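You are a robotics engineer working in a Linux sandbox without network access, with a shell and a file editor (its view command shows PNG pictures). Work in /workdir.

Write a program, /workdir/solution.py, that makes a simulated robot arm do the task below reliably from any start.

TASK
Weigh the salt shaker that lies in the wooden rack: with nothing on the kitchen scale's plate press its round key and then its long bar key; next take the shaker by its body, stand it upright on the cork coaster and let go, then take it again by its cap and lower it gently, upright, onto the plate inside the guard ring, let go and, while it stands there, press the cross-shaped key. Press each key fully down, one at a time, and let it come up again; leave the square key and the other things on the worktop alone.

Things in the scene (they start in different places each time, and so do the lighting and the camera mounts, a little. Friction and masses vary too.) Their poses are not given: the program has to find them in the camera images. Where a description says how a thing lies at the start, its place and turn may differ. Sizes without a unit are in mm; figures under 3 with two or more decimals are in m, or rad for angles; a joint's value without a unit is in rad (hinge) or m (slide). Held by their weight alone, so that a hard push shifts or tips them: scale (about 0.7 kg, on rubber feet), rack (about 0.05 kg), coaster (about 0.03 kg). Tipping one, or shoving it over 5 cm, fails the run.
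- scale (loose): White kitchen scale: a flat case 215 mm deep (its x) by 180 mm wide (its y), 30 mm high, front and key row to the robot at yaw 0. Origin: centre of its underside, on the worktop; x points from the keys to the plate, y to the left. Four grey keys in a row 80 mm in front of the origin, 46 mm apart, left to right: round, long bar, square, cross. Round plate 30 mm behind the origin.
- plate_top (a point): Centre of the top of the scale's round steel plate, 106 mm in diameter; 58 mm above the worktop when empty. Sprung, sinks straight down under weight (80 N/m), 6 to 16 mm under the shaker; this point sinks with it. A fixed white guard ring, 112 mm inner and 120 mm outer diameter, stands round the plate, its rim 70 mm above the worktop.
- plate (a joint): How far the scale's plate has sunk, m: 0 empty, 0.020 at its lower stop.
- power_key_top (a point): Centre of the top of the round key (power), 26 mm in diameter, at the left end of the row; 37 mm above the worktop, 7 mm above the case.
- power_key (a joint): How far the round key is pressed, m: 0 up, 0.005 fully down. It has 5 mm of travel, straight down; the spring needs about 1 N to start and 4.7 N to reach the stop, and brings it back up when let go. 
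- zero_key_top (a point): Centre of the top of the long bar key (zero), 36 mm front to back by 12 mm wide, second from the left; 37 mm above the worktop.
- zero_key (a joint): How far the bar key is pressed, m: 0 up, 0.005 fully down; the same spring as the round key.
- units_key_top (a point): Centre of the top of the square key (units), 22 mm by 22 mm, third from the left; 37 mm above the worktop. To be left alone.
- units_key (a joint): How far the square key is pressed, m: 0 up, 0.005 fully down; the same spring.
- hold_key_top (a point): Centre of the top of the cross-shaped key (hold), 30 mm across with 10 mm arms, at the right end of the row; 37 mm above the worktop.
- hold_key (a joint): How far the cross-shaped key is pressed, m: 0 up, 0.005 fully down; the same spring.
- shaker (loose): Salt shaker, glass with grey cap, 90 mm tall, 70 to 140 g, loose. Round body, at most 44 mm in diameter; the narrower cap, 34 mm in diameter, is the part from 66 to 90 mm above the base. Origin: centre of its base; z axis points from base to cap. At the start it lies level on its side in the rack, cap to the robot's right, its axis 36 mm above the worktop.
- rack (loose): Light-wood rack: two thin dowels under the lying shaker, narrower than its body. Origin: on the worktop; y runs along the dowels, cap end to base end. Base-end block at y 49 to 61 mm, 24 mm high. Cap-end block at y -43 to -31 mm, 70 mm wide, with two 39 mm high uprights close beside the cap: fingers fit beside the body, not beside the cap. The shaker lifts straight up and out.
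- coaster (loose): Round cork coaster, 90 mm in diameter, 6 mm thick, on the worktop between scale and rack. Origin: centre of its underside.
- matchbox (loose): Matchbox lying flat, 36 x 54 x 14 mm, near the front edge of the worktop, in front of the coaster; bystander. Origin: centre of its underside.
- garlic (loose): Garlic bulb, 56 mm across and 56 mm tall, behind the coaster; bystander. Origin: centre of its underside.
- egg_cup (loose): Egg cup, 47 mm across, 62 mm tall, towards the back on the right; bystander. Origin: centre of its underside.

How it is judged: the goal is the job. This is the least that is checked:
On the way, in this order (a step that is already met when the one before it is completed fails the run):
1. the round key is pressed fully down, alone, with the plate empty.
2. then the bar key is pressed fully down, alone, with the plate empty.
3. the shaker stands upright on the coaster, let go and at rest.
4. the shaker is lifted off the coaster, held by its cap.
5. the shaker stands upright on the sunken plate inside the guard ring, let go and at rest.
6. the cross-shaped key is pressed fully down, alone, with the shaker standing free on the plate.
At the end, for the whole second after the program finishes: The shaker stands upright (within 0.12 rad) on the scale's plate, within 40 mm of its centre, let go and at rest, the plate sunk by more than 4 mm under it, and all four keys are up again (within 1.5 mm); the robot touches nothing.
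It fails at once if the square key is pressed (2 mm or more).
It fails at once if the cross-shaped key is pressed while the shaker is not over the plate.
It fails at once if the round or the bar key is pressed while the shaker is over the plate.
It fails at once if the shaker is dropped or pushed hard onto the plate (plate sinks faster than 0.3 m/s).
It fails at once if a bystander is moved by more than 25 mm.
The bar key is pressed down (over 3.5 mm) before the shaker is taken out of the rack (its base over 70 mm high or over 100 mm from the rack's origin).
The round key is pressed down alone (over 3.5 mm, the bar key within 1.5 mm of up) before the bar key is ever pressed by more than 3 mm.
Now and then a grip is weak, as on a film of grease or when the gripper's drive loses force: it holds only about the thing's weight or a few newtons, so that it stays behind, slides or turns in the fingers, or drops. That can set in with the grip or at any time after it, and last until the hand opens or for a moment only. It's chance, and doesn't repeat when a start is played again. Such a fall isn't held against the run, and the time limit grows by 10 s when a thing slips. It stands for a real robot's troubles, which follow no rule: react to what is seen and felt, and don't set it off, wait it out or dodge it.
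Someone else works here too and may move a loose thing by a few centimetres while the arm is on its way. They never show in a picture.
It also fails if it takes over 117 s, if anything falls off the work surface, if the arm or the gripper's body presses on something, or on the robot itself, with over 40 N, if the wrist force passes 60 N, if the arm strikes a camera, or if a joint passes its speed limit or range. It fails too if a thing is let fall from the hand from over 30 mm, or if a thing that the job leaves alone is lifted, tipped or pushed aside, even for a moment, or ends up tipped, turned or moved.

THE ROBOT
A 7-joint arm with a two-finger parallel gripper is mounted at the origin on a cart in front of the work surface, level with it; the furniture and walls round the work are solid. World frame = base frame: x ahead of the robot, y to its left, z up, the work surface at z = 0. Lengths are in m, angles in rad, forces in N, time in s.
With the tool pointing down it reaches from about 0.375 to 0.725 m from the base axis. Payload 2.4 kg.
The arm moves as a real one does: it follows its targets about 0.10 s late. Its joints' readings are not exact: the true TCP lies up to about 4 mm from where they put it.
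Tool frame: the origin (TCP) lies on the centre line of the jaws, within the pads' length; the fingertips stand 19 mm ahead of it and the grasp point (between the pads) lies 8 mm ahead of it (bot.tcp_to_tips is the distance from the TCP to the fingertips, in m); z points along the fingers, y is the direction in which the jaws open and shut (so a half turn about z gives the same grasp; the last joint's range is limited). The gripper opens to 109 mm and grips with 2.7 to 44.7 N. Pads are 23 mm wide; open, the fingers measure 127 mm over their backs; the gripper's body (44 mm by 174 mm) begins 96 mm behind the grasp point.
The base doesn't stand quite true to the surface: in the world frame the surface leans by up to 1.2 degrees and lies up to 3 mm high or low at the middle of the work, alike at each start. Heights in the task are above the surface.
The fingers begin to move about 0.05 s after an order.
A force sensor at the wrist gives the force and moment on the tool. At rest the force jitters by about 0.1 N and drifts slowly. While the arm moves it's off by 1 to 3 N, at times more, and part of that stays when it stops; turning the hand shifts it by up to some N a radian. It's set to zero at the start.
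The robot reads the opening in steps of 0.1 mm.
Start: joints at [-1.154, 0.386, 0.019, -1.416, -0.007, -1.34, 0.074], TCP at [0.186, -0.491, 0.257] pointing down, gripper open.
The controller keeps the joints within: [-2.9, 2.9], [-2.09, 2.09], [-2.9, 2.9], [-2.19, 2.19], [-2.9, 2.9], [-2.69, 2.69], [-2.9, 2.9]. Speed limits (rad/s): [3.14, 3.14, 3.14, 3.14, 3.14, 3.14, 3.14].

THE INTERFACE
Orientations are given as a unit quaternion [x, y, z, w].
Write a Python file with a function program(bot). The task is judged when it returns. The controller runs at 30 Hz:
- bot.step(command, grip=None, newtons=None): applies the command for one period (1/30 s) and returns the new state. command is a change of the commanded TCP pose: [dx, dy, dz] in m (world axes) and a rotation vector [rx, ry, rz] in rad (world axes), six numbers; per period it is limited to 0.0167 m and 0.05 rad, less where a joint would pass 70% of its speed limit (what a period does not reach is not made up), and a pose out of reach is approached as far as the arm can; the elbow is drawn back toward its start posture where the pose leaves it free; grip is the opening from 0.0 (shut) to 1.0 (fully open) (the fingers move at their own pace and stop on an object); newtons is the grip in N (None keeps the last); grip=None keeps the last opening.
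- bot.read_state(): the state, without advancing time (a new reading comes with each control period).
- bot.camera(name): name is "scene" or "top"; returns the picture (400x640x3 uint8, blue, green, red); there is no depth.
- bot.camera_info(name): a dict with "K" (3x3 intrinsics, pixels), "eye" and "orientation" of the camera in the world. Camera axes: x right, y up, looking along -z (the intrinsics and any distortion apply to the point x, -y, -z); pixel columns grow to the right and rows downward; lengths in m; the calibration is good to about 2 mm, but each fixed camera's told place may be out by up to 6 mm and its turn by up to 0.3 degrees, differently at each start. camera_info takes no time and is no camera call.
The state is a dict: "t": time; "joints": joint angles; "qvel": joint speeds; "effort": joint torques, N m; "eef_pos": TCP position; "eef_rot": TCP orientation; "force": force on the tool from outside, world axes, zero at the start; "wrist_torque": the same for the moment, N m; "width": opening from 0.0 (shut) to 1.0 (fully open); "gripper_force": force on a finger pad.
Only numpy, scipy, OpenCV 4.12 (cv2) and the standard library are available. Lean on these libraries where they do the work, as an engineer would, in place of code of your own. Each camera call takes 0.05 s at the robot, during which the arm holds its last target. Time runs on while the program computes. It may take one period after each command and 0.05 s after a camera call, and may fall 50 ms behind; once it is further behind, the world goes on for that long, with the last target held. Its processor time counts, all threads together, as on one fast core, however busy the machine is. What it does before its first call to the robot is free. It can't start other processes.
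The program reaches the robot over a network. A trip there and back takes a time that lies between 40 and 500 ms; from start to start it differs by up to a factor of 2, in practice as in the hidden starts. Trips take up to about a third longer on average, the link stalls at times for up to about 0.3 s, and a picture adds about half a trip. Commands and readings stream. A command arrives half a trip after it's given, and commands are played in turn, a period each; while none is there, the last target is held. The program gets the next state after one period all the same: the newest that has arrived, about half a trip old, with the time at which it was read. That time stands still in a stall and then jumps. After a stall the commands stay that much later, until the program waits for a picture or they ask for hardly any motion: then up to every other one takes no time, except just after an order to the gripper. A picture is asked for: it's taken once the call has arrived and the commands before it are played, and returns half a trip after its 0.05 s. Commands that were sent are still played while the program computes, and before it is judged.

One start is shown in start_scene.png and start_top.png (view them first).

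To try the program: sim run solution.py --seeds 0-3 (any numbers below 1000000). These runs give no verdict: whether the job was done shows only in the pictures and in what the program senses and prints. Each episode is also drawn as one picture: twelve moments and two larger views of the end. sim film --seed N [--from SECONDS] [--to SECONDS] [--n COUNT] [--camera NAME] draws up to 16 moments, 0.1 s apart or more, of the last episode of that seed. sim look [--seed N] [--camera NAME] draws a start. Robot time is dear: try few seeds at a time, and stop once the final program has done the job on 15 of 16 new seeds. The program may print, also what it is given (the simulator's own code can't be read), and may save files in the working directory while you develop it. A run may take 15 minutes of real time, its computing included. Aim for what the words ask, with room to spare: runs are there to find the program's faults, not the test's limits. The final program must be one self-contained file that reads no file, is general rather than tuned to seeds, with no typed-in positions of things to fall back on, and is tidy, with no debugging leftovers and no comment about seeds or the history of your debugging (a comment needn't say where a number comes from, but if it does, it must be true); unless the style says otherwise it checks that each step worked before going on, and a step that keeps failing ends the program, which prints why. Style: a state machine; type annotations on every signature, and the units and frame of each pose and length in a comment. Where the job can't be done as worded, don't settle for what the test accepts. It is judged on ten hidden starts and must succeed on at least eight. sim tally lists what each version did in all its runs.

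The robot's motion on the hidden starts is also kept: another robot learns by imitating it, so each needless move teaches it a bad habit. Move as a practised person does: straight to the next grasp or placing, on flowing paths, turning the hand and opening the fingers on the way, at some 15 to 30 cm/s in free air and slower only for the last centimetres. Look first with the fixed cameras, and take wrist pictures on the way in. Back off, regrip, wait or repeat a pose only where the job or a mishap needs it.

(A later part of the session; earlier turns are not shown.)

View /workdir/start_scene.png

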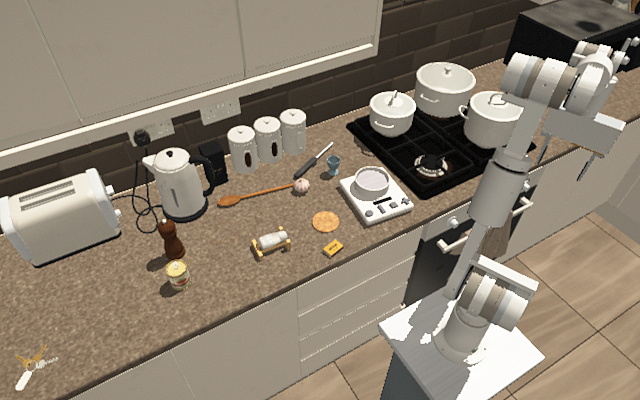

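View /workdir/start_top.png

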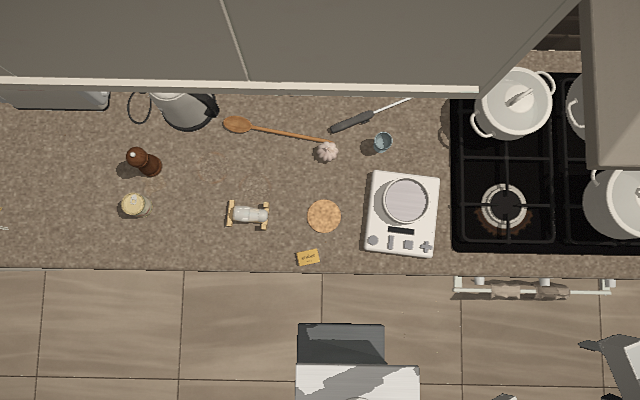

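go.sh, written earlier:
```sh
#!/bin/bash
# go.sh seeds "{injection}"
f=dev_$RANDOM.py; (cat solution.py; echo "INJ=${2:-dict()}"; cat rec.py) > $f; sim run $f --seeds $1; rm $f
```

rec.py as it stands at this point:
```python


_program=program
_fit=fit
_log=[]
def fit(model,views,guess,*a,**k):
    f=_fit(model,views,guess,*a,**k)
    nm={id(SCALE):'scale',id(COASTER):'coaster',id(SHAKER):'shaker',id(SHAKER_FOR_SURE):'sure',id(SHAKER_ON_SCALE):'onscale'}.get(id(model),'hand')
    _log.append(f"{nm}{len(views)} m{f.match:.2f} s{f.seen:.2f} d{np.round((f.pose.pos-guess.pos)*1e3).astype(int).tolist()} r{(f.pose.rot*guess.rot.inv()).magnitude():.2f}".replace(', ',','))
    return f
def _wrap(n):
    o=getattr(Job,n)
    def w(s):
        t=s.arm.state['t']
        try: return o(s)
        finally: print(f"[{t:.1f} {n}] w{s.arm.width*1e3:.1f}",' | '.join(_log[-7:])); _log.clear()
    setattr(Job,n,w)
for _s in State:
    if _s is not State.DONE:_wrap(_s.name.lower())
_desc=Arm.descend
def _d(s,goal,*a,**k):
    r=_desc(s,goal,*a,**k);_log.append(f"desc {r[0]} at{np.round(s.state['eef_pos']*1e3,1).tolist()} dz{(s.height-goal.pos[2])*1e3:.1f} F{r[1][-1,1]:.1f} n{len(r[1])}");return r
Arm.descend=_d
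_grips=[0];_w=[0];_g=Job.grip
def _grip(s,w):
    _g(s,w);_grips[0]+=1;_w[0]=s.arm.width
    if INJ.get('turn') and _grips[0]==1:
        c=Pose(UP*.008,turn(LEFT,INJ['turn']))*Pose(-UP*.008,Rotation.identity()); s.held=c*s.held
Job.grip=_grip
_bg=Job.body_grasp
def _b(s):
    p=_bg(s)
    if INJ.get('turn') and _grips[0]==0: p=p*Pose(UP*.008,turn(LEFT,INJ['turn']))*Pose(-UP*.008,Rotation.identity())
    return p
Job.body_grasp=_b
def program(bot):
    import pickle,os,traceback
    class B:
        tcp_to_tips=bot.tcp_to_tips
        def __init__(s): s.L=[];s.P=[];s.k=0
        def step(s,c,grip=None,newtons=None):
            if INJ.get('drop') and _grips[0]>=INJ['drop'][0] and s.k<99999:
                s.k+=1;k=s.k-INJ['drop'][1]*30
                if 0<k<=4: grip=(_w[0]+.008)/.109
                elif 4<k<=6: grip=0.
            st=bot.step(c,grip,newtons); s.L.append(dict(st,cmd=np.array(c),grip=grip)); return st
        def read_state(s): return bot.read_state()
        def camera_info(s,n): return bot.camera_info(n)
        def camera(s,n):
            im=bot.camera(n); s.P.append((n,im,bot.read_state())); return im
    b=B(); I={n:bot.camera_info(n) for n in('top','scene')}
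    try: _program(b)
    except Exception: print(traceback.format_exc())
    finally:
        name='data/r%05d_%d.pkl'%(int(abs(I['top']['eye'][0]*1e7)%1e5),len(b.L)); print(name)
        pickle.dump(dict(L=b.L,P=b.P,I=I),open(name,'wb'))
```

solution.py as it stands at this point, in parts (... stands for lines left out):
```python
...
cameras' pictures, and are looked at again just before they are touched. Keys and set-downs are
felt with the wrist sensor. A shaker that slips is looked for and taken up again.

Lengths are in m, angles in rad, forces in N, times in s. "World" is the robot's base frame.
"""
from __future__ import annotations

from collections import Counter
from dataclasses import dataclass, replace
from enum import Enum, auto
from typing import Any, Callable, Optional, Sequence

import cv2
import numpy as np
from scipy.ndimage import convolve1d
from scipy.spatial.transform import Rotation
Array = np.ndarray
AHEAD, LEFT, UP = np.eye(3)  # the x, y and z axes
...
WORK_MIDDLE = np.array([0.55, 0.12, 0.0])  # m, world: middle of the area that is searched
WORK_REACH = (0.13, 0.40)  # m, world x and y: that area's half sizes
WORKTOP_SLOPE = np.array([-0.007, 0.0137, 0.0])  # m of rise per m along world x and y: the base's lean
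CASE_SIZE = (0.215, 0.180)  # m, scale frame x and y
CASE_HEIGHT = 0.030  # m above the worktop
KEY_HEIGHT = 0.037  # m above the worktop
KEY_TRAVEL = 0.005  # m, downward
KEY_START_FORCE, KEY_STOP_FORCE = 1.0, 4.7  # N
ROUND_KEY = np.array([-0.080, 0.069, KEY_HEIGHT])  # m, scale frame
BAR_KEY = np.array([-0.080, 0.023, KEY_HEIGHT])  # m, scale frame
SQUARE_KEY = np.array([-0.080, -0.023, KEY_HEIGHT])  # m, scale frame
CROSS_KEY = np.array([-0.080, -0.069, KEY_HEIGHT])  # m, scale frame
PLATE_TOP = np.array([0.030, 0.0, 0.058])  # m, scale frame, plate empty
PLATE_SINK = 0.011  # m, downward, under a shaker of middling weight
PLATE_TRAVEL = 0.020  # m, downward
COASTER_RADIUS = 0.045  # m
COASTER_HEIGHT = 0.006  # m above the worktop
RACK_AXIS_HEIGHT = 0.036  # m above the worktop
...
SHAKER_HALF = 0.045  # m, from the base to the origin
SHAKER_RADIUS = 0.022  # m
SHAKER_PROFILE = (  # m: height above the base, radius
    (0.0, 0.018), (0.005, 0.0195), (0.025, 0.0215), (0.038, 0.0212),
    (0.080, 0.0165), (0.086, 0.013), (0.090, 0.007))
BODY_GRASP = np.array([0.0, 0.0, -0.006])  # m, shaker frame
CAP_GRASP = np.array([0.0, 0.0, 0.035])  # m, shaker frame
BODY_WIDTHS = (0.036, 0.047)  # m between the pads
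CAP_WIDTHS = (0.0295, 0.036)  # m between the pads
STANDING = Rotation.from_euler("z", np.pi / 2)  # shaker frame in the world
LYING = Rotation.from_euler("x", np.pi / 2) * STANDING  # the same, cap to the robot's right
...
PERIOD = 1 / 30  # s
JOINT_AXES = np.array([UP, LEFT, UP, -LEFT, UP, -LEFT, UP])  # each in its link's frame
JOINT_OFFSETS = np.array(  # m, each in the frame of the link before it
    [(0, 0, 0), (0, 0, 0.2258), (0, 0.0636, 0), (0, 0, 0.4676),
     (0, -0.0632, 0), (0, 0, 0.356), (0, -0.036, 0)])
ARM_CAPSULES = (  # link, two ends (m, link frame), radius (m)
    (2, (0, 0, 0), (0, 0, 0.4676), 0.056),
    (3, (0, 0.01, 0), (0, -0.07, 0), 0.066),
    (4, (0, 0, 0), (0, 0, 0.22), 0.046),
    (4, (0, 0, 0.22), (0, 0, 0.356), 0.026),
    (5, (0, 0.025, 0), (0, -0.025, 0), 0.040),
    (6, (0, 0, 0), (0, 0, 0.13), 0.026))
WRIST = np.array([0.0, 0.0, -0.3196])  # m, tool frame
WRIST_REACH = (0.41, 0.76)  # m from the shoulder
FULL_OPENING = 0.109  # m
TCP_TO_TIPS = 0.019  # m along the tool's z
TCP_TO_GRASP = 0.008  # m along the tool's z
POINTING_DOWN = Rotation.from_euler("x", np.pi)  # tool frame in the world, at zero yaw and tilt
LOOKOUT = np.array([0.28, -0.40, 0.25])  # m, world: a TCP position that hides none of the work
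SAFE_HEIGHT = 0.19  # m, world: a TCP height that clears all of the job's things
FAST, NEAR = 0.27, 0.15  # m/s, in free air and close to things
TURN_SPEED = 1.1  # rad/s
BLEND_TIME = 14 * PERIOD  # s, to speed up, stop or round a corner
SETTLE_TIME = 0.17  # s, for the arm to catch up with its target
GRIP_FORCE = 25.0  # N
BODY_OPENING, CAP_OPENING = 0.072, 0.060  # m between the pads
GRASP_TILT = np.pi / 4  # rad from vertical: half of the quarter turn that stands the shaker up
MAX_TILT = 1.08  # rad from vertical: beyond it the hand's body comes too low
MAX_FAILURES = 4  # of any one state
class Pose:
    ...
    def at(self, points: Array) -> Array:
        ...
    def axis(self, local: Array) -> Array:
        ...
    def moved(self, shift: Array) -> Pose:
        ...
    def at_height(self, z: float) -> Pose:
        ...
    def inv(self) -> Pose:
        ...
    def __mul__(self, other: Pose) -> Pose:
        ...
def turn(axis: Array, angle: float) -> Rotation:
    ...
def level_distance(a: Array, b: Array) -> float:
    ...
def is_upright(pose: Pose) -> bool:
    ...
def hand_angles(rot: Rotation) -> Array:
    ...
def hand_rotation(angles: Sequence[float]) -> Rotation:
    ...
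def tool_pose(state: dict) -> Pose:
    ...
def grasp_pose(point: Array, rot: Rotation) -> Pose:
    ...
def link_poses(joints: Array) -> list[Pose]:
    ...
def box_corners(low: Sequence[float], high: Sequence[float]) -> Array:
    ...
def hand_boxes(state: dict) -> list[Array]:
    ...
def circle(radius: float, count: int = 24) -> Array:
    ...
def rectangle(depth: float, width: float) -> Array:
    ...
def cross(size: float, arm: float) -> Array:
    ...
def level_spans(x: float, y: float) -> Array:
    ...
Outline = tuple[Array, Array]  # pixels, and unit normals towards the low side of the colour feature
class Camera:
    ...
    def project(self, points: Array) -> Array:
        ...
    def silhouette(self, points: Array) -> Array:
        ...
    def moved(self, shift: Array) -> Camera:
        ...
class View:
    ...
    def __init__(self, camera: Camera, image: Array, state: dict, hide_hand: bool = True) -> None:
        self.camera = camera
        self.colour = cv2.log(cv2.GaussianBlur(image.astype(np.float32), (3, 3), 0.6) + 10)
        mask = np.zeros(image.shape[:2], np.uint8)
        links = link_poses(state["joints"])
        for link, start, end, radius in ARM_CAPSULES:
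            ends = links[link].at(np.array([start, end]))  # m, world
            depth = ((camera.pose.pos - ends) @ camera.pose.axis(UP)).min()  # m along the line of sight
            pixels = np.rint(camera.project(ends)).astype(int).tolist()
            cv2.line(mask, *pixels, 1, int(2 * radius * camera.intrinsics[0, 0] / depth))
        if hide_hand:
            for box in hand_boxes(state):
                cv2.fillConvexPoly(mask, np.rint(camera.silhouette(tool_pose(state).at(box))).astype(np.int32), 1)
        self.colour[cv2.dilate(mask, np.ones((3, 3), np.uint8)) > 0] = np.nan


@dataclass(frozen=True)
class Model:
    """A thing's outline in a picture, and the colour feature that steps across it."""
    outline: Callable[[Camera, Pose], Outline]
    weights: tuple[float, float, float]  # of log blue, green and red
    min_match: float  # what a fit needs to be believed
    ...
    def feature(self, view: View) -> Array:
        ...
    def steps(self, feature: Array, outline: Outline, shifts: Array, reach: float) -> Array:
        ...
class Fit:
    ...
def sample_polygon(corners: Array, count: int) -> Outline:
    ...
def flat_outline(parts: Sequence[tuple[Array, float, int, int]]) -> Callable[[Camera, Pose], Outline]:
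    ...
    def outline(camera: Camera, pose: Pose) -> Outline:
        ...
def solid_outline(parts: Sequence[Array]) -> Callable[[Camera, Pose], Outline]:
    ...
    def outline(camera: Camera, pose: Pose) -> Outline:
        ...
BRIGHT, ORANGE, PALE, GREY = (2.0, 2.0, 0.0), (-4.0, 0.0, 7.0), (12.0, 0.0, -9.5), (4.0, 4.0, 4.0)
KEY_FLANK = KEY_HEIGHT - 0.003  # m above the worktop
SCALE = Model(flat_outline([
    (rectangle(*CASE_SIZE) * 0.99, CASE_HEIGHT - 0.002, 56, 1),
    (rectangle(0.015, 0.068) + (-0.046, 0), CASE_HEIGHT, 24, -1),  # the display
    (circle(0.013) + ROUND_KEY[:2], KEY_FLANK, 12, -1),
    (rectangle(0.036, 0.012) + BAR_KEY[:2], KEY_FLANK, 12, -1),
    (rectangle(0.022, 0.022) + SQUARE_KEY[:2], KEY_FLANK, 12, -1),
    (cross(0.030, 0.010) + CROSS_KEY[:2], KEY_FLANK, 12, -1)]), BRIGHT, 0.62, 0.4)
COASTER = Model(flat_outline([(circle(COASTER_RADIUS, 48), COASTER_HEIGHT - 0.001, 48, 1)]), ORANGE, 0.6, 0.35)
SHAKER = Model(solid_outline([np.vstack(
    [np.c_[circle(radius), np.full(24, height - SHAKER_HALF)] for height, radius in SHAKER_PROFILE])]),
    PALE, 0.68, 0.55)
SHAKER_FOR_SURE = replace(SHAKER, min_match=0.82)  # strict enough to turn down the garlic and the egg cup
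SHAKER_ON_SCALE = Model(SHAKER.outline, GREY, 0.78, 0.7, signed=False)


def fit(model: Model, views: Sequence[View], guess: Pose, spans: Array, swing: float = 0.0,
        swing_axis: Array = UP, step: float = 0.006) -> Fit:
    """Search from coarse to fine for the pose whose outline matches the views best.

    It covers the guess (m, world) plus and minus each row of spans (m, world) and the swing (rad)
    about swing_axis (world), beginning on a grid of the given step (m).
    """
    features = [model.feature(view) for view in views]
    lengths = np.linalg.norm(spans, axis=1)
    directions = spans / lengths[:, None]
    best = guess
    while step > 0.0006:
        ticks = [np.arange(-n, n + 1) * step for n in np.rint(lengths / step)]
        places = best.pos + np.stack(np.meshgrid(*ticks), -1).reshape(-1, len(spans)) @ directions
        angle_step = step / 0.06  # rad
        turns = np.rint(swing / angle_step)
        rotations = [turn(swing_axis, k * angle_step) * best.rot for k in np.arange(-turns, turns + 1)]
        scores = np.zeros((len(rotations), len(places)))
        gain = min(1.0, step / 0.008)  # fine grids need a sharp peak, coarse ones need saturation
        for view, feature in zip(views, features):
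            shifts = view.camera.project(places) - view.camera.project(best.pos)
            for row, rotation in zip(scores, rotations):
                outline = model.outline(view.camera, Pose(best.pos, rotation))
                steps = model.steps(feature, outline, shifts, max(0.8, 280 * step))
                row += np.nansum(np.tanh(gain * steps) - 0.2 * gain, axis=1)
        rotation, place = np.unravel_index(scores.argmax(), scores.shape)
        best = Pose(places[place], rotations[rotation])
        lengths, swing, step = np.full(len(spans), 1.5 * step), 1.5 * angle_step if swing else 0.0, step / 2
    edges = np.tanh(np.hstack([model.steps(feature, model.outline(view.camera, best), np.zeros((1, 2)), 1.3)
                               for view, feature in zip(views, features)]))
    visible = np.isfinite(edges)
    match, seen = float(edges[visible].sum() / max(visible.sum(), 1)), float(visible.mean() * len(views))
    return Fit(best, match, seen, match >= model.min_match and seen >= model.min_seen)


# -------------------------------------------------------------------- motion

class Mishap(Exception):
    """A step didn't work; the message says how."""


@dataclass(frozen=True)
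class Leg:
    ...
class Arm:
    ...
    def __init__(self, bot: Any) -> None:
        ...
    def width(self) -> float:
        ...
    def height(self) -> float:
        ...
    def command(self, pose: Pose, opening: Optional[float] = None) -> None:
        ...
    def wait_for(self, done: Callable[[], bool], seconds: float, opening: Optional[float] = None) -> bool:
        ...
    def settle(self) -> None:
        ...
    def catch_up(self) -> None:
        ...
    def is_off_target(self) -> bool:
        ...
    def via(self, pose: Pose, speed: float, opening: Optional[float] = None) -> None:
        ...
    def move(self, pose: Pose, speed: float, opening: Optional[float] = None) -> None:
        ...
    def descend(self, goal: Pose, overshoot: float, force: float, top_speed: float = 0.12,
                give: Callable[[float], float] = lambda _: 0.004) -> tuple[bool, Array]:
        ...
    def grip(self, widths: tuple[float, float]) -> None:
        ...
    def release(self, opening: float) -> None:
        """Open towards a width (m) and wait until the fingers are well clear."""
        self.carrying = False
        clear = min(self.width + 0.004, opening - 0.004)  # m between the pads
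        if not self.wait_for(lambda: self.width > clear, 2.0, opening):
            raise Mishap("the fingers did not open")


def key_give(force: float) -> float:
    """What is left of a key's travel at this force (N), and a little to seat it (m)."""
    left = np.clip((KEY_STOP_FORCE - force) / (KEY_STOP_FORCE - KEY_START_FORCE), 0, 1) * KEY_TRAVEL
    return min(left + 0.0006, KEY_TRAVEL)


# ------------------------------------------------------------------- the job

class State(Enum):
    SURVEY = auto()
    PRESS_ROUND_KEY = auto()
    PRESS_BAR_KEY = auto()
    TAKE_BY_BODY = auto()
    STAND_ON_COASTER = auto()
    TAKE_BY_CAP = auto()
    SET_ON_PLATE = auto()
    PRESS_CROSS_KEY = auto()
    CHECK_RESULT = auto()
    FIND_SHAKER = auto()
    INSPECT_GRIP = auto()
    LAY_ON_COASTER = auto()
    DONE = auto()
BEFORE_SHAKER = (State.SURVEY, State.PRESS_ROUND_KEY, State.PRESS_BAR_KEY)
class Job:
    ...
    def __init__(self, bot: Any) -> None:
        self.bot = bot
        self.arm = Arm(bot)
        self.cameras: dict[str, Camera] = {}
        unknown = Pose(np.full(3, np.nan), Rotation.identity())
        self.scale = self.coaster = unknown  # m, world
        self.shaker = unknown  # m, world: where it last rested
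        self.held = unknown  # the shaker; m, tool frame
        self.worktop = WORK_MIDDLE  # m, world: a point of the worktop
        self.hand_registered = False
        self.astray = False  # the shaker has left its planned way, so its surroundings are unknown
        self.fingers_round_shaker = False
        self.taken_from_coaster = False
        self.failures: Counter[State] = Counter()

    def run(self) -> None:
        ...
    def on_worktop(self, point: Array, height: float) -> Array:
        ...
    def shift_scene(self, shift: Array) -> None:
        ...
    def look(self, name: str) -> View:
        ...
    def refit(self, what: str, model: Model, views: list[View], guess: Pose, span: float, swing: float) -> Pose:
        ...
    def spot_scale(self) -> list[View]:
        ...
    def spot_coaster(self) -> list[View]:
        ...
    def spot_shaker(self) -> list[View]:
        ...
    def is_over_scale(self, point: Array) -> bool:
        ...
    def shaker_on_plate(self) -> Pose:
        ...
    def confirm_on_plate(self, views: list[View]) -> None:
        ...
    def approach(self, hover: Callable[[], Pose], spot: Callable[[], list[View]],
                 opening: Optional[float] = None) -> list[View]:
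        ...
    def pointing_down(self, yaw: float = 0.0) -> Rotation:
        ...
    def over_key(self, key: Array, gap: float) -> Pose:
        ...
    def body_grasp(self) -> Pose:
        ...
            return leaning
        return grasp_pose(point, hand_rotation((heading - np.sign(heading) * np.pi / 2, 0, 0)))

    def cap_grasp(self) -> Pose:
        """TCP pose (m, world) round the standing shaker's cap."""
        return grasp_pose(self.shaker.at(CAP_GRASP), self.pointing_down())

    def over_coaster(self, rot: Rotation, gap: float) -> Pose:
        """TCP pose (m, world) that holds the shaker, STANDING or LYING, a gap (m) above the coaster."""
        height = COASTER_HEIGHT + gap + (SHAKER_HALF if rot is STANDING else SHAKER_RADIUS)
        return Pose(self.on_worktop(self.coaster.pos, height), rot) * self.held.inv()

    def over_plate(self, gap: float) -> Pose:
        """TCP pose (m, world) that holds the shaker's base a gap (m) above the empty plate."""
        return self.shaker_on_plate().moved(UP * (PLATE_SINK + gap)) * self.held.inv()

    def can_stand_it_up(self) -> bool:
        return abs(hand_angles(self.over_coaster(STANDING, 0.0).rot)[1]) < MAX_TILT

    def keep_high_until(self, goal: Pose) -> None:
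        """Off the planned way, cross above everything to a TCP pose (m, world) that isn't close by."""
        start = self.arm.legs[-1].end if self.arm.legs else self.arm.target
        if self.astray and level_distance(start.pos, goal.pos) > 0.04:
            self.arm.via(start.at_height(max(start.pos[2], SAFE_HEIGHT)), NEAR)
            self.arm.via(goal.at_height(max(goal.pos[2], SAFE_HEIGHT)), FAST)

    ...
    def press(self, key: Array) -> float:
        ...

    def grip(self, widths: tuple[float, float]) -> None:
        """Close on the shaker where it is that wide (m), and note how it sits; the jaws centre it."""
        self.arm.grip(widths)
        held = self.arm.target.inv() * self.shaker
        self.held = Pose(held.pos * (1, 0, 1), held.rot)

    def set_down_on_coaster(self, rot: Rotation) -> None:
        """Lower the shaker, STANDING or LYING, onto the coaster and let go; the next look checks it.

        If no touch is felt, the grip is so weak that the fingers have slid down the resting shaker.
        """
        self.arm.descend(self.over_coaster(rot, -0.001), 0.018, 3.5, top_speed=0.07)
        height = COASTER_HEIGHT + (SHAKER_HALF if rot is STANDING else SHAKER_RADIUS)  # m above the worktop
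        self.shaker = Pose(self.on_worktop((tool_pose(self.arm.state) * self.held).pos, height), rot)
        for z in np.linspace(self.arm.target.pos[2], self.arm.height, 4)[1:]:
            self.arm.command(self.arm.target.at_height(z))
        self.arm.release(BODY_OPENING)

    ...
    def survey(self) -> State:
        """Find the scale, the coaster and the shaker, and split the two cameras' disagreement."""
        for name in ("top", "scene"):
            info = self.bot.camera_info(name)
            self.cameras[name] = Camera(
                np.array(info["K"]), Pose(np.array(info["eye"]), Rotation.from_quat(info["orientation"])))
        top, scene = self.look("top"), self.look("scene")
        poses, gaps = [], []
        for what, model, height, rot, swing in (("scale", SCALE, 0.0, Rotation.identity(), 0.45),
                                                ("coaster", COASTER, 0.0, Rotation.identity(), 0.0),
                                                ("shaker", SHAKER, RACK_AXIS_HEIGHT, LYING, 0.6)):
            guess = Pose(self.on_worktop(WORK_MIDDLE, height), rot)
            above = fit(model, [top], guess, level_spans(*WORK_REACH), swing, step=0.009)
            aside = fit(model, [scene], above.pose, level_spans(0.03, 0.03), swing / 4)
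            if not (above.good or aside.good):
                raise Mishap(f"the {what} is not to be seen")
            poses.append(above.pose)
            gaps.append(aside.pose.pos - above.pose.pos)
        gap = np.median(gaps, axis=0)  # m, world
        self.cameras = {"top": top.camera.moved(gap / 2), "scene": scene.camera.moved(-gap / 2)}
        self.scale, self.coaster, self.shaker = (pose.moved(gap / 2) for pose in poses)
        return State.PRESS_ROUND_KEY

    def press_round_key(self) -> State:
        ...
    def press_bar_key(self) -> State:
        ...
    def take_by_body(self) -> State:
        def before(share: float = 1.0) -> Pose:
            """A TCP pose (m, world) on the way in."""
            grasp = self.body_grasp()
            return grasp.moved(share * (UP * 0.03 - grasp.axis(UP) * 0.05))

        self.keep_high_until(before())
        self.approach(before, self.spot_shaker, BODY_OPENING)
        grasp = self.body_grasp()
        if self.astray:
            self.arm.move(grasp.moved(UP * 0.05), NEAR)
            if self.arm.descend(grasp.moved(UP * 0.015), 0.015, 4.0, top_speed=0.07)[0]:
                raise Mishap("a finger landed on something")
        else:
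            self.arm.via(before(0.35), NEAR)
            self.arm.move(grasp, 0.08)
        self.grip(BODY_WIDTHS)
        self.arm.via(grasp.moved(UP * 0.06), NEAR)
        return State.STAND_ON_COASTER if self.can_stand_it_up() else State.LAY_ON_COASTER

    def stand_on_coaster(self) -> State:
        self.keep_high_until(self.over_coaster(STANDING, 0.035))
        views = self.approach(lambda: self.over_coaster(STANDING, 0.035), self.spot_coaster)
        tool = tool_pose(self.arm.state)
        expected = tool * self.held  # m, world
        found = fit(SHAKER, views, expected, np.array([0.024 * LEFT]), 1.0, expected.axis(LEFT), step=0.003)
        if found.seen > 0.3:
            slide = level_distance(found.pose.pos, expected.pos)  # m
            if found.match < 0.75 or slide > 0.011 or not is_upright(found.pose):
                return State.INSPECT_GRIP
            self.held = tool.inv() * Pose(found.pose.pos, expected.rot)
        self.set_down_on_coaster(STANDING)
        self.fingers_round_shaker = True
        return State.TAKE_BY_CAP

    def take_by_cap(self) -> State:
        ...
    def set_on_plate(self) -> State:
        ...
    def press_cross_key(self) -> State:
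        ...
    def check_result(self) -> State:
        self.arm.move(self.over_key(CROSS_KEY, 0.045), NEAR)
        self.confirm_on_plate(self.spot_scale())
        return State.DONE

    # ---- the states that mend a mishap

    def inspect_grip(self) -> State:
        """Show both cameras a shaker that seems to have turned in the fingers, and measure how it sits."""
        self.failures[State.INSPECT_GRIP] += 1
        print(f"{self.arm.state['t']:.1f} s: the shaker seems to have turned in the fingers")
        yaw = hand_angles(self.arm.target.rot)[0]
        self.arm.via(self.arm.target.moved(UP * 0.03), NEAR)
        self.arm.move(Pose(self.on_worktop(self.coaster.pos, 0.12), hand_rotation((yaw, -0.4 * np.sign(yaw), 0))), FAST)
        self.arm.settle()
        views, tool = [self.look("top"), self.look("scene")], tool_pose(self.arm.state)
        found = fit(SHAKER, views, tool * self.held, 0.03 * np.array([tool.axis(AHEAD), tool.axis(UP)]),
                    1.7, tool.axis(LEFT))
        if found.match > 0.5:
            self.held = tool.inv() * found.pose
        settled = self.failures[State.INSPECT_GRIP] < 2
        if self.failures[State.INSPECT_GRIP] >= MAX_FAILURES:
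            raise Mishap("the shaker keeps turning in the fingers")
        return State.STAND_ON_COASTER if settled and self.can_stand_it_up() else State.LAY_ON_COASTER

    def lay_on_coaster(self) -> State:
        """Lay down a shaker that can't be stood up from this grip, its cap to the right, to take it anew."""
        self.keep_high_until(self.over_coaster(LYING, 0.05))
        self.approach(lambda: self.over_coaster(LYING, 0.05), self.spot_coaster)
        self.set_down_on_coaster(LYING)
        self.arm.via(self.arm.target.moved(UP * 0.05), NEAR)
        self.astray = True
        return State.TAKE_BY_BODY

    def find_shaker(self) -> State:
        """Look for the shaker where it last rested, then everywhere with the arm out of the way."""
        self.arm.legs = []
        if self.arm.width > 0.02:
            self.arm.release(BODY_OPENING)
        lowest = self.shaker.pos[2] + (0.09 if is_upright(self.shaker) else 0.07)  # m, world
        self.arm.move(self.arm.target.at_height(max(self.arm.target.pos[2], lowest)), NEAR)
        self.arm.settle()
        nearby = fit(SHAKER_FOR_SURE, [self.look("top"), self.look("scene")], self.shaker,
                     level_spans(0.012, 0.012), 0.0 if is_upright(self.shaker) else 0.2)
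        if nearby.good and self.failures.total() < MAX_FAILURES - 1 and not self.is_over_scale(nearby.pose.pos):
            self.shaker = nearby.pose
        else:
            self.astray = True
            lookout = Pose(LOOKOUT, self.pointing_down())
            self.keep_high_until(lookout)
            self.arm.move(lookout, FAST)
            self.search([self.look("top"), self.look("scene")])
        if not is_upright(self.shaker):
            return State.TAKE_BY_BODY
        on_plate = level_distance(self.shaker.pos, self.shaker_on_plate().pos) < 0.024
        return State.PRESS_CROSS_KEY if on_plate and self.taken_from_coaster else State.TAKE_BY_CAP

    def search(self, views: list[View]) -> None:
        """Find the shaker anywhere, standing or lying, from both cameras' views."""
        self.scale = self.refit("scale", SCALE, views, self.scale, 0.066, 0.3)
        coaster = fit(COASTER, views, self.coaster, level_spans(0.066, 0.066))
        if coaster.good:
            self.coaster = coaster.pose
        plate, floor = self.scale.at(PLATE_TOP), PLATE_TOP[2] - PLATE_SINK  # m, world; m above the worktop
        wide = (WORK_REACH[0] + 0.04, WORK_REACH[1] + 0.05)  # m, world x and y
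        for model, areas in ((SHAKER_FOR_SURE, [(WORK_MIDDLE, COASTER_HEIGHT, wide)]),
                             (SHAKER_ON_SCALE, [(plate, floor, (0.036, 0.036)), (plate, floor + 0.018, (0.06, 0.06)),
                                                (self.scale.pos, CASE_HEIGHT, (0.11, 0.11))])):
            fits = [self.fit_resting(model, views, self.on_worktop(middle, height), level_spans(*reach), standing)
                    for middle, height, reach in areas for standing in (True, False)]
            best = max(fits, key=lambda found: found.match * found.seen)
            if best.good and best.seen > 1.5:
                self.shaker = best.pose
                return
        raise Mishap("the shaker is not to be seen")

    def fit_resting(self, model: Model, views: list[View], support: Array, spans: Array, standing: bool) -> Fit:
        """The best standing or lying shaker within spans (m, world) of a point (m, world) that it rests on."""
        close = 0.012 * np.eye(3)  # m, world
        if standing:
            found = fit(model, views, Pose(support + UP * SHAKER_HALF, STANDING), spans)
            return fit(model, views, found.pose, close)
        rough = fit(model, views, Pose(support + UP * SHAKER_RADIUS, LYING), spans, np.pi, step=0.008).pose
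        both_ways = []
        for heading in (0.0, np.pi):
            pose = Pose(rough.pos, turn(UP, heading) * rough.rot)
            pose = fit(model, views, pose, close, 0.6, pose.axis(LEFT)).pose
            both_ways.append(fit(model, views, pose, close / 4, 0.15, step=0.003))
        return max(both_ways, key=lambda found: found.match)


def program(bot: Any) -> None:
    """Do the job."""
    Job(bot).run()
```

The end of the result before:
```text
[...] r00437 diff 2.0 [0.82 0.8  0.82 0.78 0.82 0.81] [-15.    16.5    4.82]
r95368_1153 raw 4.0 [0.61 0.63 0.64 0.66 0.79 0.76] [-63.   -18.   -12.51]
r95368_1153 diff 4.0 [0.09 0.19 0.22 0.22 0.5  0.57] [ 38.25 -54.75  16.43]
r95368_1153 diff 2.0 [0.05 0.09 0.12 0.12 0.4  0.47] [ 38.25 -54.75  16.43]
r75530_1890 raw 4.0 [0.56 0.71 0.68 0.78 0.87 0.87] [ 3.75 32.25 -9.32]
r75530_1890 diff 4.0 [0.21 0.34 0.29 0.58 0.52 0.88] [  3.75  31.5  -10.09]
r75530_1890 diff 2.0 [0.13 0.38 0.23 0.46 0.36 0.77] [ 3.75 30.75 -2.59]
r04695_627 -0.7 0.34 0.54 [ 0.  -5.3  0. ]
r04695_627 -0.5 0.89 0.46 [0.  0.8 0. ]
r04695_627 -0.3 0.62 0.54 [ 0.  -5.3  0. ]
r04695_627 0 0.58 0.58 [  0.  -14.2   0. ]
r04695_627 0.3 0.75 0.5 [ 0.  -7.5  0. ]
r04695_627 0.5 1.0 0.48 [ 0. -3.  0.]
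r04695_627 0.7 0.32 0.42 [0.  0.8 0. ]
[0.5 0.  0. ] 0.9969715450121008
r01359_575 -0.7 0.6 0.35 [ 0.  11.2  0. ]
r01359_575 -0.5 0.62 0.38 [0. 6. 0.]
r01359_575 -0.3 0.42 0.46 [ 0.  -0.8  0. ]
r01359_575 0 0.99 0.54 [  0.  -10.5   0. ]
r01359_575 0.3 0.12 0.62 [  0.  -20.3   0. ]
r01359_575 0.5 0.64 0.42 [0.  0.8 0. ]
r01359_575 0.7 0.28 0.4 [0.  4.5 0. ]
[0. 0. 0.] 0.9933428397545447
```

```bash
cd /workdir; python3 - <<'E'
s=open('solution.py').read()
def rep(a,b):
    global s
    assert s.count(a)==1,(a,s.count(a)); s=s.replace(a,b)
def cut(a,b,new=''):
    global s
    i=s.index(a);j=s.index(b,i);s=s[:i]+new+s[j:]
rep("    INSPECT_GRIP = auto()\n","")
cut("    def inspect_grip(","    def lay_on_coaster(")
rep("from collections import Counter\n","from collections import Counter\nfrom copy import copy\n")
rep("""        self.colour[cv2.dilate(mask, np.ones((3, 3), np.uint8)) > 0] = np.nan
""",'''        self.colour[cv2.dilate(mask, np.ones((3, 3), np.uint8)) > 0] = np.nan

    def minus(self, earlier: View, then: Array, now: Array) -> View:
        """What has changed since an earlier view, round a point that has moved from then to now (m, world)."""
        shift = self.camera.project(now) - earlier.camera.project(then)  # pixels
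        change = copy(self)
        change.colour = self.colour - cv2.warpAffine(earlier.colour, np.c_[np.eye(2), shift], self.colour.shape[1::-1])
        return change
''')
rep("""signed=False)
""","""signed=False)
SHAKER_NEW_ON_SCALE = replace(SHAKER_ON_SCALE, min_match=0.66)  # for views minus the empty scale
""")
rep("""        self.hand_registered = False
""","""        self.first_views: list[View] = []  # top and scene, the scale empty
        self.first_plate = unknown.pos  # m, world as those views tell it
        self.hand_registered = False
""")
rep("""        self.scale, self.coaster, self.shaker = (pose.moved(gap / 2) for pose in poses)
""","""        self.scale, self.coaster, self.shaker = (pose.moved(gap / 2) for pose in poses)
        top.camera, scene.camera = self.cameras["top"], self.cameras["scene"]
        self.first_views, self.first_plate = [top, scene], self.scale.at(PLATE_TOP)
""")
cut("    def over_coaster(","    def over_plate(",'''    def over_coaster(self, rot: Rotation, gap: float) -> Pose:
        """TCP pose (m, world) that holds the shaker a gap (m) above the coaster.

        The shaker is STANDING or LYING, as nearly as the hand may tilt.
        """
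        yaw, tilt, _ = hand_angles(rot * self.held.rot.inv())
        hand = hand_rotation((yaw, np.clip(tilt, -MAX_TILT, MAX_TILT), 0))
        return Pose(self.on_worktop(self.coaster.pos, resting_height(rot) + gap) - hand.apply(self.held.pos), hand)

''')
rep('''def key_give(''','''def resting_height(rot: Rotation) -> float:
    """Height (m above the worktop) of the shaker's origin when it is STANDING or LYING on the coaster."""
    return COASTER_HEIGHT + (SHAKER_HALF if rot is STANDING else SHAKER_RADIUS)


def key_give(''')
cut("        height = COASTER_HEIGHT + (SHAKER_HALF if rot is STANDING else SHAKER_RADIUS)  #","        self.shaker = Pose(self.on_worktop((tool")
rep("self.held).pos, height), rot)","self.held).pos, resting_height(rot)), rot)")
cut("    def can_stand_it_up(","    def keep_high_until(",'''    def way_to_coaster(self) -> State:
        """Stand the shaker up if its seat in the fingers allows it, else lay it down to take it anew."""
        tilt = hand_angles(STANDING * self.held.rot.inv())[1]  # rad
        cap_up = (STANDING * self.held.rot.inv()).apply(UP)[2] < 0
        return State.STAND_ON_COASTER if cap_up and abs(tilt) < MAX_TILT + 0.2 else State.LAY_ON_COASTER

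''')
rep("""        tilt = hand_angles(STANDING * self.held.rot.inv())[1]  # rad
        cap_up = (STANDING * self.held.rot.inv()).apply(UP)[2] < 0
        return State.STAND_ON_COASTER if cap_up and abs(tilt) < MAX_TILT + 0.2 else State.LAY_ON_COASTER
""","""        fingers = (STANDING * self.held.rot.inv()).apply(UP)  # their direction in the world
        return State.STAND_ON_COASTER if -fingers[2] > np.cos(MAX_TILT + 0.2) else State.LAY_ON_COASTER
""")
rep("return State.STAND_ON_COASTER if self.can_stand_it_up() else State.LAY_ON_COASTER","return self.way_to_coaster()")
cut("        tool = tool_pose(self.arm.state)\n        expected","        self.set_down_on_coaster(STANDING)",'''        if self.turned_in_fingers(views):
            self.failures[State.STAND_ON_COASTER] += 1
            print(f"{self.arm.state['t']:.1f} s: the shaker has turned in the fingers")
            if self.failures[State.STAND_ON_COASTER] < MAX_FAILURES - 1:
                return self.way_to_coaster()
''')
rep('''    def set_down_on_coaster(''','''    def turned_in_fingers(self, views: list[View]) -> bool:
        """Measure how the shaker sits, if the hand leans enough to show it from above."""
        tool = tool_pose(self.arm.state)
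        if abs(hand_angles(tool.rot)[1]) < 0.55:
            return False
        expected = tool * self.held  # m, world
        found = fit(SHAKER, views, expected, np.array([0.024 * LEFT]), 1.5, tool.axis(LEFT), step=0.003)
        if found.match < SHAKER_FOR_SURE.min_match or found.seen < 0.25:
            return False
        turned = bool((found.pose.rot * expected.rot.inv()).magnitude() > 0.15)
        self.held = tool.inv() * (found.pose if turned else Pose(found.pose.pos, expected.rot))
        return turned

    def set_down_on_coaster(''')
rep("""        if self.arm.width > 0.02:
            self.arm.release(BODY_OPENING)
""","""        self.arm.release(BODY_OPENING)
""")
rep("clear = min(self.width + 0.004, opening - 0.004)","clear = min(max(self.width, 0.03) + 0.004, opening - 0.004)")
cut("        plate, floor = self.scale.at(PLATE_TOP)","    def fit_resting(",'''        wide = level_spans(WORK_REACH[0] + 0.04, WORK_REACH[1] + 0.05)  # m, world
        fits = self.fit_resting(SHAKER_FOR_SURE, views, self.on_worktop(WORK_MIDDLE, COASTER_HEIGHT), wide)
        fits = [found for found in fits if found.good]
        if not fits:
            plate = self.scale.at(PLATE_TOP)  # m, world
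            changes = [view.minus(first, self.first_plate, plate) for view, first in zip(views, self.first_views)]
            for support, span in ((plate - UP * PLATE_SINK, 0.04), (self.scale.at(UP * CASE_HEIGHT), 0.11)):
                fits += self.fit_resting(SHAKER_NEW_ON_SCALE, changes, support, level_spans(span, span))
        best = max(fits, key=lambda found: found.match * found.seen + 0.06 * is_upright(found.pose))
        if not (best.good and best.seen > 1.5):
            raise Mishap("the shaker is not to be seen")
        self.shaker = best.pose

''')
cut("    def fit_resting(","\ndef program(")
rep("# -------------------------------------------------------------------- motion",'''def fit_resting_shaker(model: Model, views: Sequence[View], support: Array, spans: Array) -> list[Fit]:
    """Standing and lying shakers that fit within spans (m, world) of a point (m, world) to rest on."""
    close = 0.012 * np.eye(3)  # m, world
    standing = fit(model, views, Pose(support + UP * SHAKER_HALF, STANDING), spans).pose
    fits = [fit(model, views, standing, close)]
    lying = fit(model, views, Pose(support + UP * SHAKER_RADIUS, LYING), spans, np.pi, step=0.008).pose
    for heading in (0.0, np.pi):
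        pose = Pose(lying.pos, turn(UP, heading) * lying.rot)
        pose = fit(model, views, pose, close, 0.3, pose.axis(LEFT)).pose
        fits.append(fit(model, views, pose, close / 4, 0.15, step=0.003))
    return fits


# -------------------------------------------------------------------- motion''')
s=s.replace("self.fit_resting(","fit_resting_shaker(")
rep("- 0.2 * gain, axis=1)","- 0.3 * gain, axis=1)")
open('solution.py','w').write(s)
r=open('rec.py').read()
r=r.replace("id(SHAKER):'shaker'","id(SHAKER):'shaker',id(SHAKER_NEW_ON_SCALE):'new'").replace("_grips[0]>=INJ['drop'][0] and","_grips[0]>=INJ['drop'][0] and").replace("if 0<k<=4:","if 0<k<=INJ.get('n',4):").replace("elif 4<k<=6: grip=0.","elif 0<k-INJ.get('n',4)<=2: grip=0.")
open('rec.py','w').write(r)
E
sed -n '/^def program/,$p;/def find_shaker/,/^def program/p' solution.py | head -70
./go.sh 13 "dict(turn=0.6)" > /tmp/o1 & ./go.sh 14 "dict(drop=(2,1.45))" >/tmp/o2 & ./go.sh 15 "dict(drop=(1,0.1),n=12)" > /tmp/o3 & ./go.sh 17 "dict(turn=0.35)" > /tmp/o4;wait; cat /tmp/o[1234] | grep -v -e survey -e press_round -e press_bar
```

```text
    def find_shaker(self) -> State:
        """Look for the shaker where it last rested, then everywhere with the arm out of the way."""
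        self.arm.legs = []
        self.arm.release(BODY_OPENING)
        lowest = self.shaker.pos[2] + (0.09 if is_upright(self.shaker) else 0.07)  # m, world
        self.arm.move(self.arm.target.at_height(max(self.arm.target.pos[2], lowest)), NEAR)
        self.arm.settle()
        nearby = fit(SHAKER_FOR_SURE, [self.look("top"), self.look("scene")], self.shaker,
                     level_spans(0.012, 0.012), 0.0 if is_upright(self.shaker) else 0.2)
        if nearby.good and self.failures.total() < MAX_FAILURES - 1 and not self.is_over_scale(nearby.pose.pos):
            self.shaker = nearby.pose
        else:
            self.astray = True
            lookout = Pose(LOOKOUT, self.pointing_down())
            self.keep_high_until(lookout)
            self.arm.move(lookout, FAST)
            self.search([self.look("top"), self.look("scene")])
        if not is_upright(self.shaker):
            return State.TAKE_BY_BODY
        on_plate = level_distance(self.shaker.pos, self.shaker_on_plate().pos) < 0.024
        return State.PRESS_CROSS_KEY if on_plate and self.taken_from_coaster else State.TAKE_BY_CAP

    def search(self, views: list[View]) -> None:
        """Find the shaker anywhere, standing or lying, from both cameras' views."""
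        self.scale = self.refit("scale", SCALE, views, self.scale, 0.066, 0.3)
        coaster = fit(COASTER, views, self.coaster, level_spans(0.066, 0.066))
        if coaster.good:
            self.coaster = coaster.pose
        wide = level_spans(WORK_REACH[0] + 0.04, WORK_REACH[1] + 0.05)  # m, world
        fits = fit_resting_shaker(SHAKER_FOR_SURE, views, self.on_worktop(WORK_MIDDLE, COASTER_HEIGHT), wide)
        fits = [found for found in fits if found.good]
        if not fits:
            plate = self.scale.at(PLATE_TOP)  # m, world
            changes = [view.minus(first, self.first_plate, plate) for view, first in zip(views, self.first_views)]
            for support, span in ((plate - UP * PLATE_SINK, 0.04), (self.scale.at(UP * CASE_HEIGHT), 0.11)):
                fits += fit_resting_shaker(SHAKER_NEW_ON_SCALE, changes, support, level_spans(span, span))
        best = max(fits, key=lambda found: found.match * found.seen + 0.06 * is_upright(found.pose))
        if not (best.good and best.seen > 1.5):
            raise Mishap("the shaker is not to be seen")
        self.shaker = best.pose


def program(bot: Any) -> None:
def program(bot: Any) -> None:
    """Do the job."""
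    Job(bot).run()
seed 13: ran (55.91 s, 0.23 s of it while the program computed)
  peaks (forces smoothed over 0.04 s; joint_speed as a share of its limit): {'wrist_N': 16.33, 'joint_speed': 0.42}; upsets: ['scale was moved 32 mm at 2.7 s']
  printed:
    [10.5 take_by_body] w41.2 shaker1 m0.98 s0.21 d[6,-3,0] r0.25 | shaker2 m0.99 s1.06 d[-1,1,0] r0.03
    18.1 s: the shaker has turned in the fingers
    [15.8 stand_on_coaster] w41.2 hand1 m0.92 s0.94 d[0,1,0] r0.00 | coaster1 m0.78 s0.65 d[0,0,0] r0.00 | shaker1 m0.99 s0.50 d[0,-7,0] r0.57
    [18.1 lay_on_coaster] w48.2 coaster1 m0.85 s0.23 d[2,3,0] r0.00 | coaster2 m0.83 s1.08 d[-1,0,0] r0.00 | desc True at[535.5, 82.8, 31.0] dz-3.2 F3.7 n83
    [24.1 take_by_body] w41.9 shaker1 m0.97 s1.00 d[1,-2,0] r0.01 | desc False at[536.4, 76.6, 30.4] dz-13.1 F-0.0 n96
    [30.7 stand_on_coaster] w46.6 coaster1 m0.95 s0.62 d[1,0,0] r0.00 | shaker1 m1.00 s0.50 d[0,-3,0] r0.05 | desc True at[536.3, 82.6, 49.4] dz-0.7 F4.4 n47
    [35.7 take_by_cap] w31.8 sure1 m0.98 s0.62 d[1,2,0] r0.00
    [38.1 set_on_plate] w1.0 
    38.9 s, SET_ON_PLATE: the shaker slipped out of the fingers
    [38.9 find_shaker] w72.0 sure2 m0.97 s1.00 d[0,1,0] r0.00
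    [41.1 take_by_cap] w31.8 sure1 m0.98 s0.81 d[0,0,0] r0.00 | desc False at[535.8, 80.0, 95.6] dz-1.3 F-0.3 n50
    [44.5 set_on_plate] w37.7 scale1 m0.88 s0.99 d[1,-2,0] r0.01 | desc False at[585.8, -147.0, 133.1] dz-9.0 F0.9 n57
    [49.2 press_cross_key] w0.5 scale1 m0.88 s0.98 d[0,0,0] r0.00 | onscale1 m0.92 s1.00 d[-13,14,0] r0.00 | desc True at[467.2, -200.1, 47.5] dz-8.1 F10.4 n57
    [53.1 check_result] w0.5 scale1 m0.88 s0.97 d[0,0,0] r0.00 | onscale1 m0.92 s1.00 d[-13,14,0] r0.00
    Done after 54.4 s: the shaker stands on the plate, the cross key was pressed.
    data/r04695_1371.pkl
seed 13 drawn, picture: /workdir/pics/film_24_13.png
1 run
seed 14: ran (102.83 s, 7.21 s of it while the program computed)
  peaks (forces smoothed over 0.04 s; joint_speed as a share of its limit): {'wrist_N': 13.92, 'joint_speed': 0.58}
  printed:
    [9.0 take_by_body] w41.4 hand1 m0.90 s0.94 d[-2,7,0] r0.00 | shaker1 m0.99 s1.00 d[0,0,0] r0.01
    16.6 s: the shaker has turned in the fingers
    [13.6 stand_on_coaster] w40.8 coaster1 m0.96 s0.67 d[0,0,0] r0.00 | shaker1 m1.00 s0.50 d[0,-5,0] r0.23
    [16.6 stand_on_coaster] w46.8 coaster1 m0.96 s0.67 d[0,0,0] r0.00 | shaker1 m1.00 s0.50 d[0,-1,0] r0.04 | desc True at[532.8, 121.1, 51.8] dz2.0 F4.4 n47
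    [19.9 take_by_cap] w32.3 sure1 m0.97 s0.60 d[-1,1,0] r0.00
    [22.6 set_on_plate] w0.5 scale1 m0.84 s1.00 d[1,1,0] r0.00
    25.1 s, SET_ON_PLATE: the shaker slipped out of the fingers
    [25.1 find_shaker] w72.0 new2 m0.69 s2.00 d[20,33,0] r0.00 | new2 m0.71 s2.00 d[2,-1,-9] r0.00 | new2 m0.60 s2.00 d[42,11,0] r2.18 | new2 m0.65 s2.00 d[-4,3,11] r0.21 | new2 m0.65 s2.00 d[-2,6,5] r0.11 | new2 m0.68 s2.00 d[11,12,7] r0.56 | new2 m0.75 s2.00 d[-7,6,3] r0.26
    [30.4 take_by_body] w45.8 desc False at[590.3, -70.0, 66.7] dz-13.4 F-0.4 n92
    [38.7 lay_on_coaster] w5.6 
    39.1 s, LAY_ON_COASTER: the shaker slipped out of the fingers
    [39.1 find_shaker] w72.0 new2 m0.78 s2.00 d[-50,-115,-1] r0.00 | new2 m0.83 s2.00 d[10,-19,3] r0.00 | new2 m0.77 s2.00 d[7,-108,-2] r1.80 | new2 m0.81 s2.00 d[9,-26,-3] r0.10 | new2 m0.85 s2.00 d[-8,2,2] r0.06 | new2 m0.78 s2.00 d[8,-4,-1] r0.13 | new2 m0.75 s2.00 d[4,-5,-10] r0.15
    [45.2 take_by_cap] w72.0 sure1 m0.27 s0.56 d[50,-61,-1] r0.00 | sure2 m0.27 s0.56 d[50,-61,-1] r0.00
    49.0 s, TAKE_BY_CAP: the shaker is not where it was (match 0.27, 0.56 in view)
    [49.0 find_shaker] w72.0 new2 m0.80 s2.00 d[-48,-115,-1] r0.00 | new2 m0.80 s2.00 d[-4,-18,6] r0.00 | new2 m0.78 s2.00 d[-41,-113,-1] r1.42 | new2 m0.83 s2.00 d[-5,-23,-4] r0.29 | new2 m0.86 s2.00 d[0,2,0] r0.09 | new2 m0.86 s2.00 d[-2,-19,3] r0.25 | new2 m0.87 s2.00 d[1,1,0] r0.04
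    [53.2 take_by_body] w72.0 shaker1 m0.69 s0.40 d[63,-24,-1] r0.04 | shaker2 m0.59 s0.46 d[39,-58,-1] r0.66
    58.0 s, TAKE_BY_BODY: the shaker is not where it was (match 0.59, 0.46 in view)
    [58.0 find_shaker] w72.0 new2 m0.79 s2.00 d[-51,-115,-1] r0.00 | new2 m0.79 s2.00 d[-18,-15,15] r0.00 | new2 m0.81 s2.00 d[-40,-113,-1] r1.48 | new2 m0.85 s2.00 d[-5,-20,-4] r0.29 | new2 m0.85 s2.00 d[0,0,0] r0.01 | new2 m0.86 s2.00 d[22,-20,0] r0.05 | new2 m0.85 s2.00 d[2,2,1] r0.01
    [62.7 take_by_body] w72.0 shaker1 m0.39 s0.81 d[-33,58,1] r0.04 | shaker2 m0.34 s1.88 d[-49,64,1] r0.31
    67.0 s, TAKE_BY_BODY: the shaker is not where it was (match 0.34, 1.88 in view)
    [67.0 find_shaker] w72.0 new2 m0.77 s2.00 d[-48,-115,-1] r0.00 | new2 m0.80 s2.00 d[5,-18,6] r0.00 | new2 m0.80 s2.00 d[-41,-112,-1] r1.43 | new2 m0.81 s2.00 d[-2,-4,-8] r0.24 | new2 m0.81 s2.00 d[1,-2,-4] r0.20 | new2 m0.85 s2.00 d[-1,-19,3] r0.24 | new2 m0.84 s2.00 d[0,0,-1] r0.04
    [71.7 take_by_cap] w15.9 desc False at[537.6, -98.0, 154.4] dz-1.4 F0.5 n53
    77.6 s, TAKE_BY_CAP: the fingers closed to 16 mm
    [77.6 find_shaker] w72.0 new2 m0.79 s2.00 d[-48,-115,-1] r0.00 | new2 m0.80 s2.00 d[-4,-19,6] r0.00 | new2 m0.80 s2.00 d[-45,-116,-1] r2.22 | new2 m0.80 s2.00 d[8,-16,-22] r0.10 | new2 m0.83 s2.00 d[7,-3,-5] r0.03 | new2 m0.83 s2.00 d[5,-21,2] r0.35 | new2 m0.84 s2.00 d[2,1,-1] r0.04
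    [83.3 take_by_cap] w18.3 desc False at[537.6, -98.0, 154.6] dz-1.2 F0.4 n55
    89.7 s, TAKE_BY_CAP: the fingers closed to 18 mm
    [89.7 find_shaker] w72.0 new2 m0.82 s2.00 d[-48,-115,-1] r0.00 | new2 m0.80 s2.00 d[6,-19,5] r0.00 | new2 m0.80 s2.00 d[-44,-116,-1] r2.18 | new2 m0.82 s2.00 d[14,-19,-26] r0.16 | new2 m0.82 s2.00 d[0,0,0] r0.00 | new2 m0.81 s2.00 d[7,-22,-15] r0.14 | new2 m0.81 s2.00 d[0,0,0] r0.01
    [95.1 take_by_cap] w19.5 desc False at[537.6, -98.0, 154.6] dz-1.1 F0.2 n55
    101.2 s, TAKE_BY_CAP: the fingers closed to 20 mm
    Giving up: TAKE_BY_CAP failed 4 times.
    data/r63813_2145.pkl
seed 14 drawn, picture: /workdir/pics/film_23_14.png
1 run
seed 15: ran (36.84 s, 0.16 s of it while the program computed)
  peaks (forces smoothed over 0.04 s; joint_speed as a share of its limit): {'wrist_N': 15.52, 'joint_speed': 0.42}
  printed:
    [8.4 take_by_body] w41.1 hand1 m0.93 s0.92 d[-5,1,0] r0.00 | shaker1 m0.86 s1.00 d[-1,-2,0] r0.03
    [13.0 stand_on_coaster] w43.2 
    13.9 s, STAND_ON_COASTER: the shaker slipped out of the fingers
    [13.9 find_shaker] w72.0 sure2 m0.94 s1.46 d[0,-1,0] r0.04
    [16.0 take_by_body] w41.5 shaker1 m0.87 s1.00 d[-1,2,0] r0.05
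    [18.9 stand_on_coaster] w49.5 coaster1 m0.85 s0.58 d[0,0,0] r0.00 | shaker1 m0.98 s0.56 d[0,-2,0] r0.04 | desc True at[473.0, 117.6, 50.6] dz0.3 F4.4 n51
    [23.9 take_by_cap] w31.9 sure1 m0.99 s0.60 d[3,-2,0] r0.00
    [26.3 set_on_plate] w37.9 scale1 m0.85 s0.98 d[0,-1,0] r0.00 | desc False at[547.9, -104.9, 135.6] dz-9.1 F1.3 n52
    [30.7 press_cross_key] w0.5 scale1 m0.83 s1.00 d[1,-1,0] r0.00 | onscale1 m0.95 s1.00 d[-1,6,0] r0.00 | desc True at[449.1, -188.6, 47.8] dz-8.0 F10.1 n52
    [34.2 check_result] w0.5 scale1 m0.83 s0.98 d[-1,0,0] r0.00 | onscale1 m0.94 s1.00 d[-1,5,0] r0.00
    Done after 35.4 s: the shaker stands on the plate, the cross key was pressed.
    data/r01359_900.pkl
seed 15 drawn, picture: /workdir/pics/film_22_15.png
1 run
seed 17: ran (36.28 s, 0.22 s of it while the program computed)
  peaks (forces smoothed over 0.04 s; joint_speed as a share of its limit): {'wrist_N': 10.0, 'joint_speed': 0.61}
  printed:
    [11.4 take_by_body] w41.3 hand1 m0.93 s0.83 d[-2,4,0] r0.00 | shaker1 m0.93 s1.00 d[0,0,0] r0.00
    19.0 s: the shaker has turned in the fingers
    [16.4 stand_on_coaster] w41.1 coaster1 m0.93 s0.71 d[0,-1,0] r0.00 | shaker1 m1.00 s0.50 d[0,-5,0] r0.34
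    [19.0 stand_on_coaster] w45.2 coaster1 m0.95 s0.71 d[0,0,0] r0.00 | shaker1 m1.00 s0.52 d[0,1,0] r0.05 | desc True at[460.9, 224.1, 50.3] dz-2.2 F4.3 n54
    [22.5 take_by_cap] w32.1 sure1 m0.99 s0.62 d[0,1,0] r0.00
    [25.2 set_on_plate] w35.0 scale1 m0.91 s0.98 d[1,0,0] r0.00 | desc False at[558.5, 404.0, 139.3] dz-11.5 F1.8 n60
    [29.9 press_cross_key] w0.5 scale1 m0.85 s0.89 d[0,-1,0] r0.00 | onscale1 m0.91 s1.00 d[0,4,0] r0.00 | desc True at[444.4, 341.4, 55.3] dz-8.1 F7.8 n59
    [33.6 check_result] w0.5 scale1 m0.86 s0.89 d[0,0,0] r0.00 | onscale1 m0.90 s1.00 d[-13,5,0] r0.00
    Done after 34.8 s: the shaker stands on the plate, the cross key was pressed.
    data/r72811_898.pkl
seed 17 drawn, picture: /workdir/pics/film_25_17.png
1 run
```

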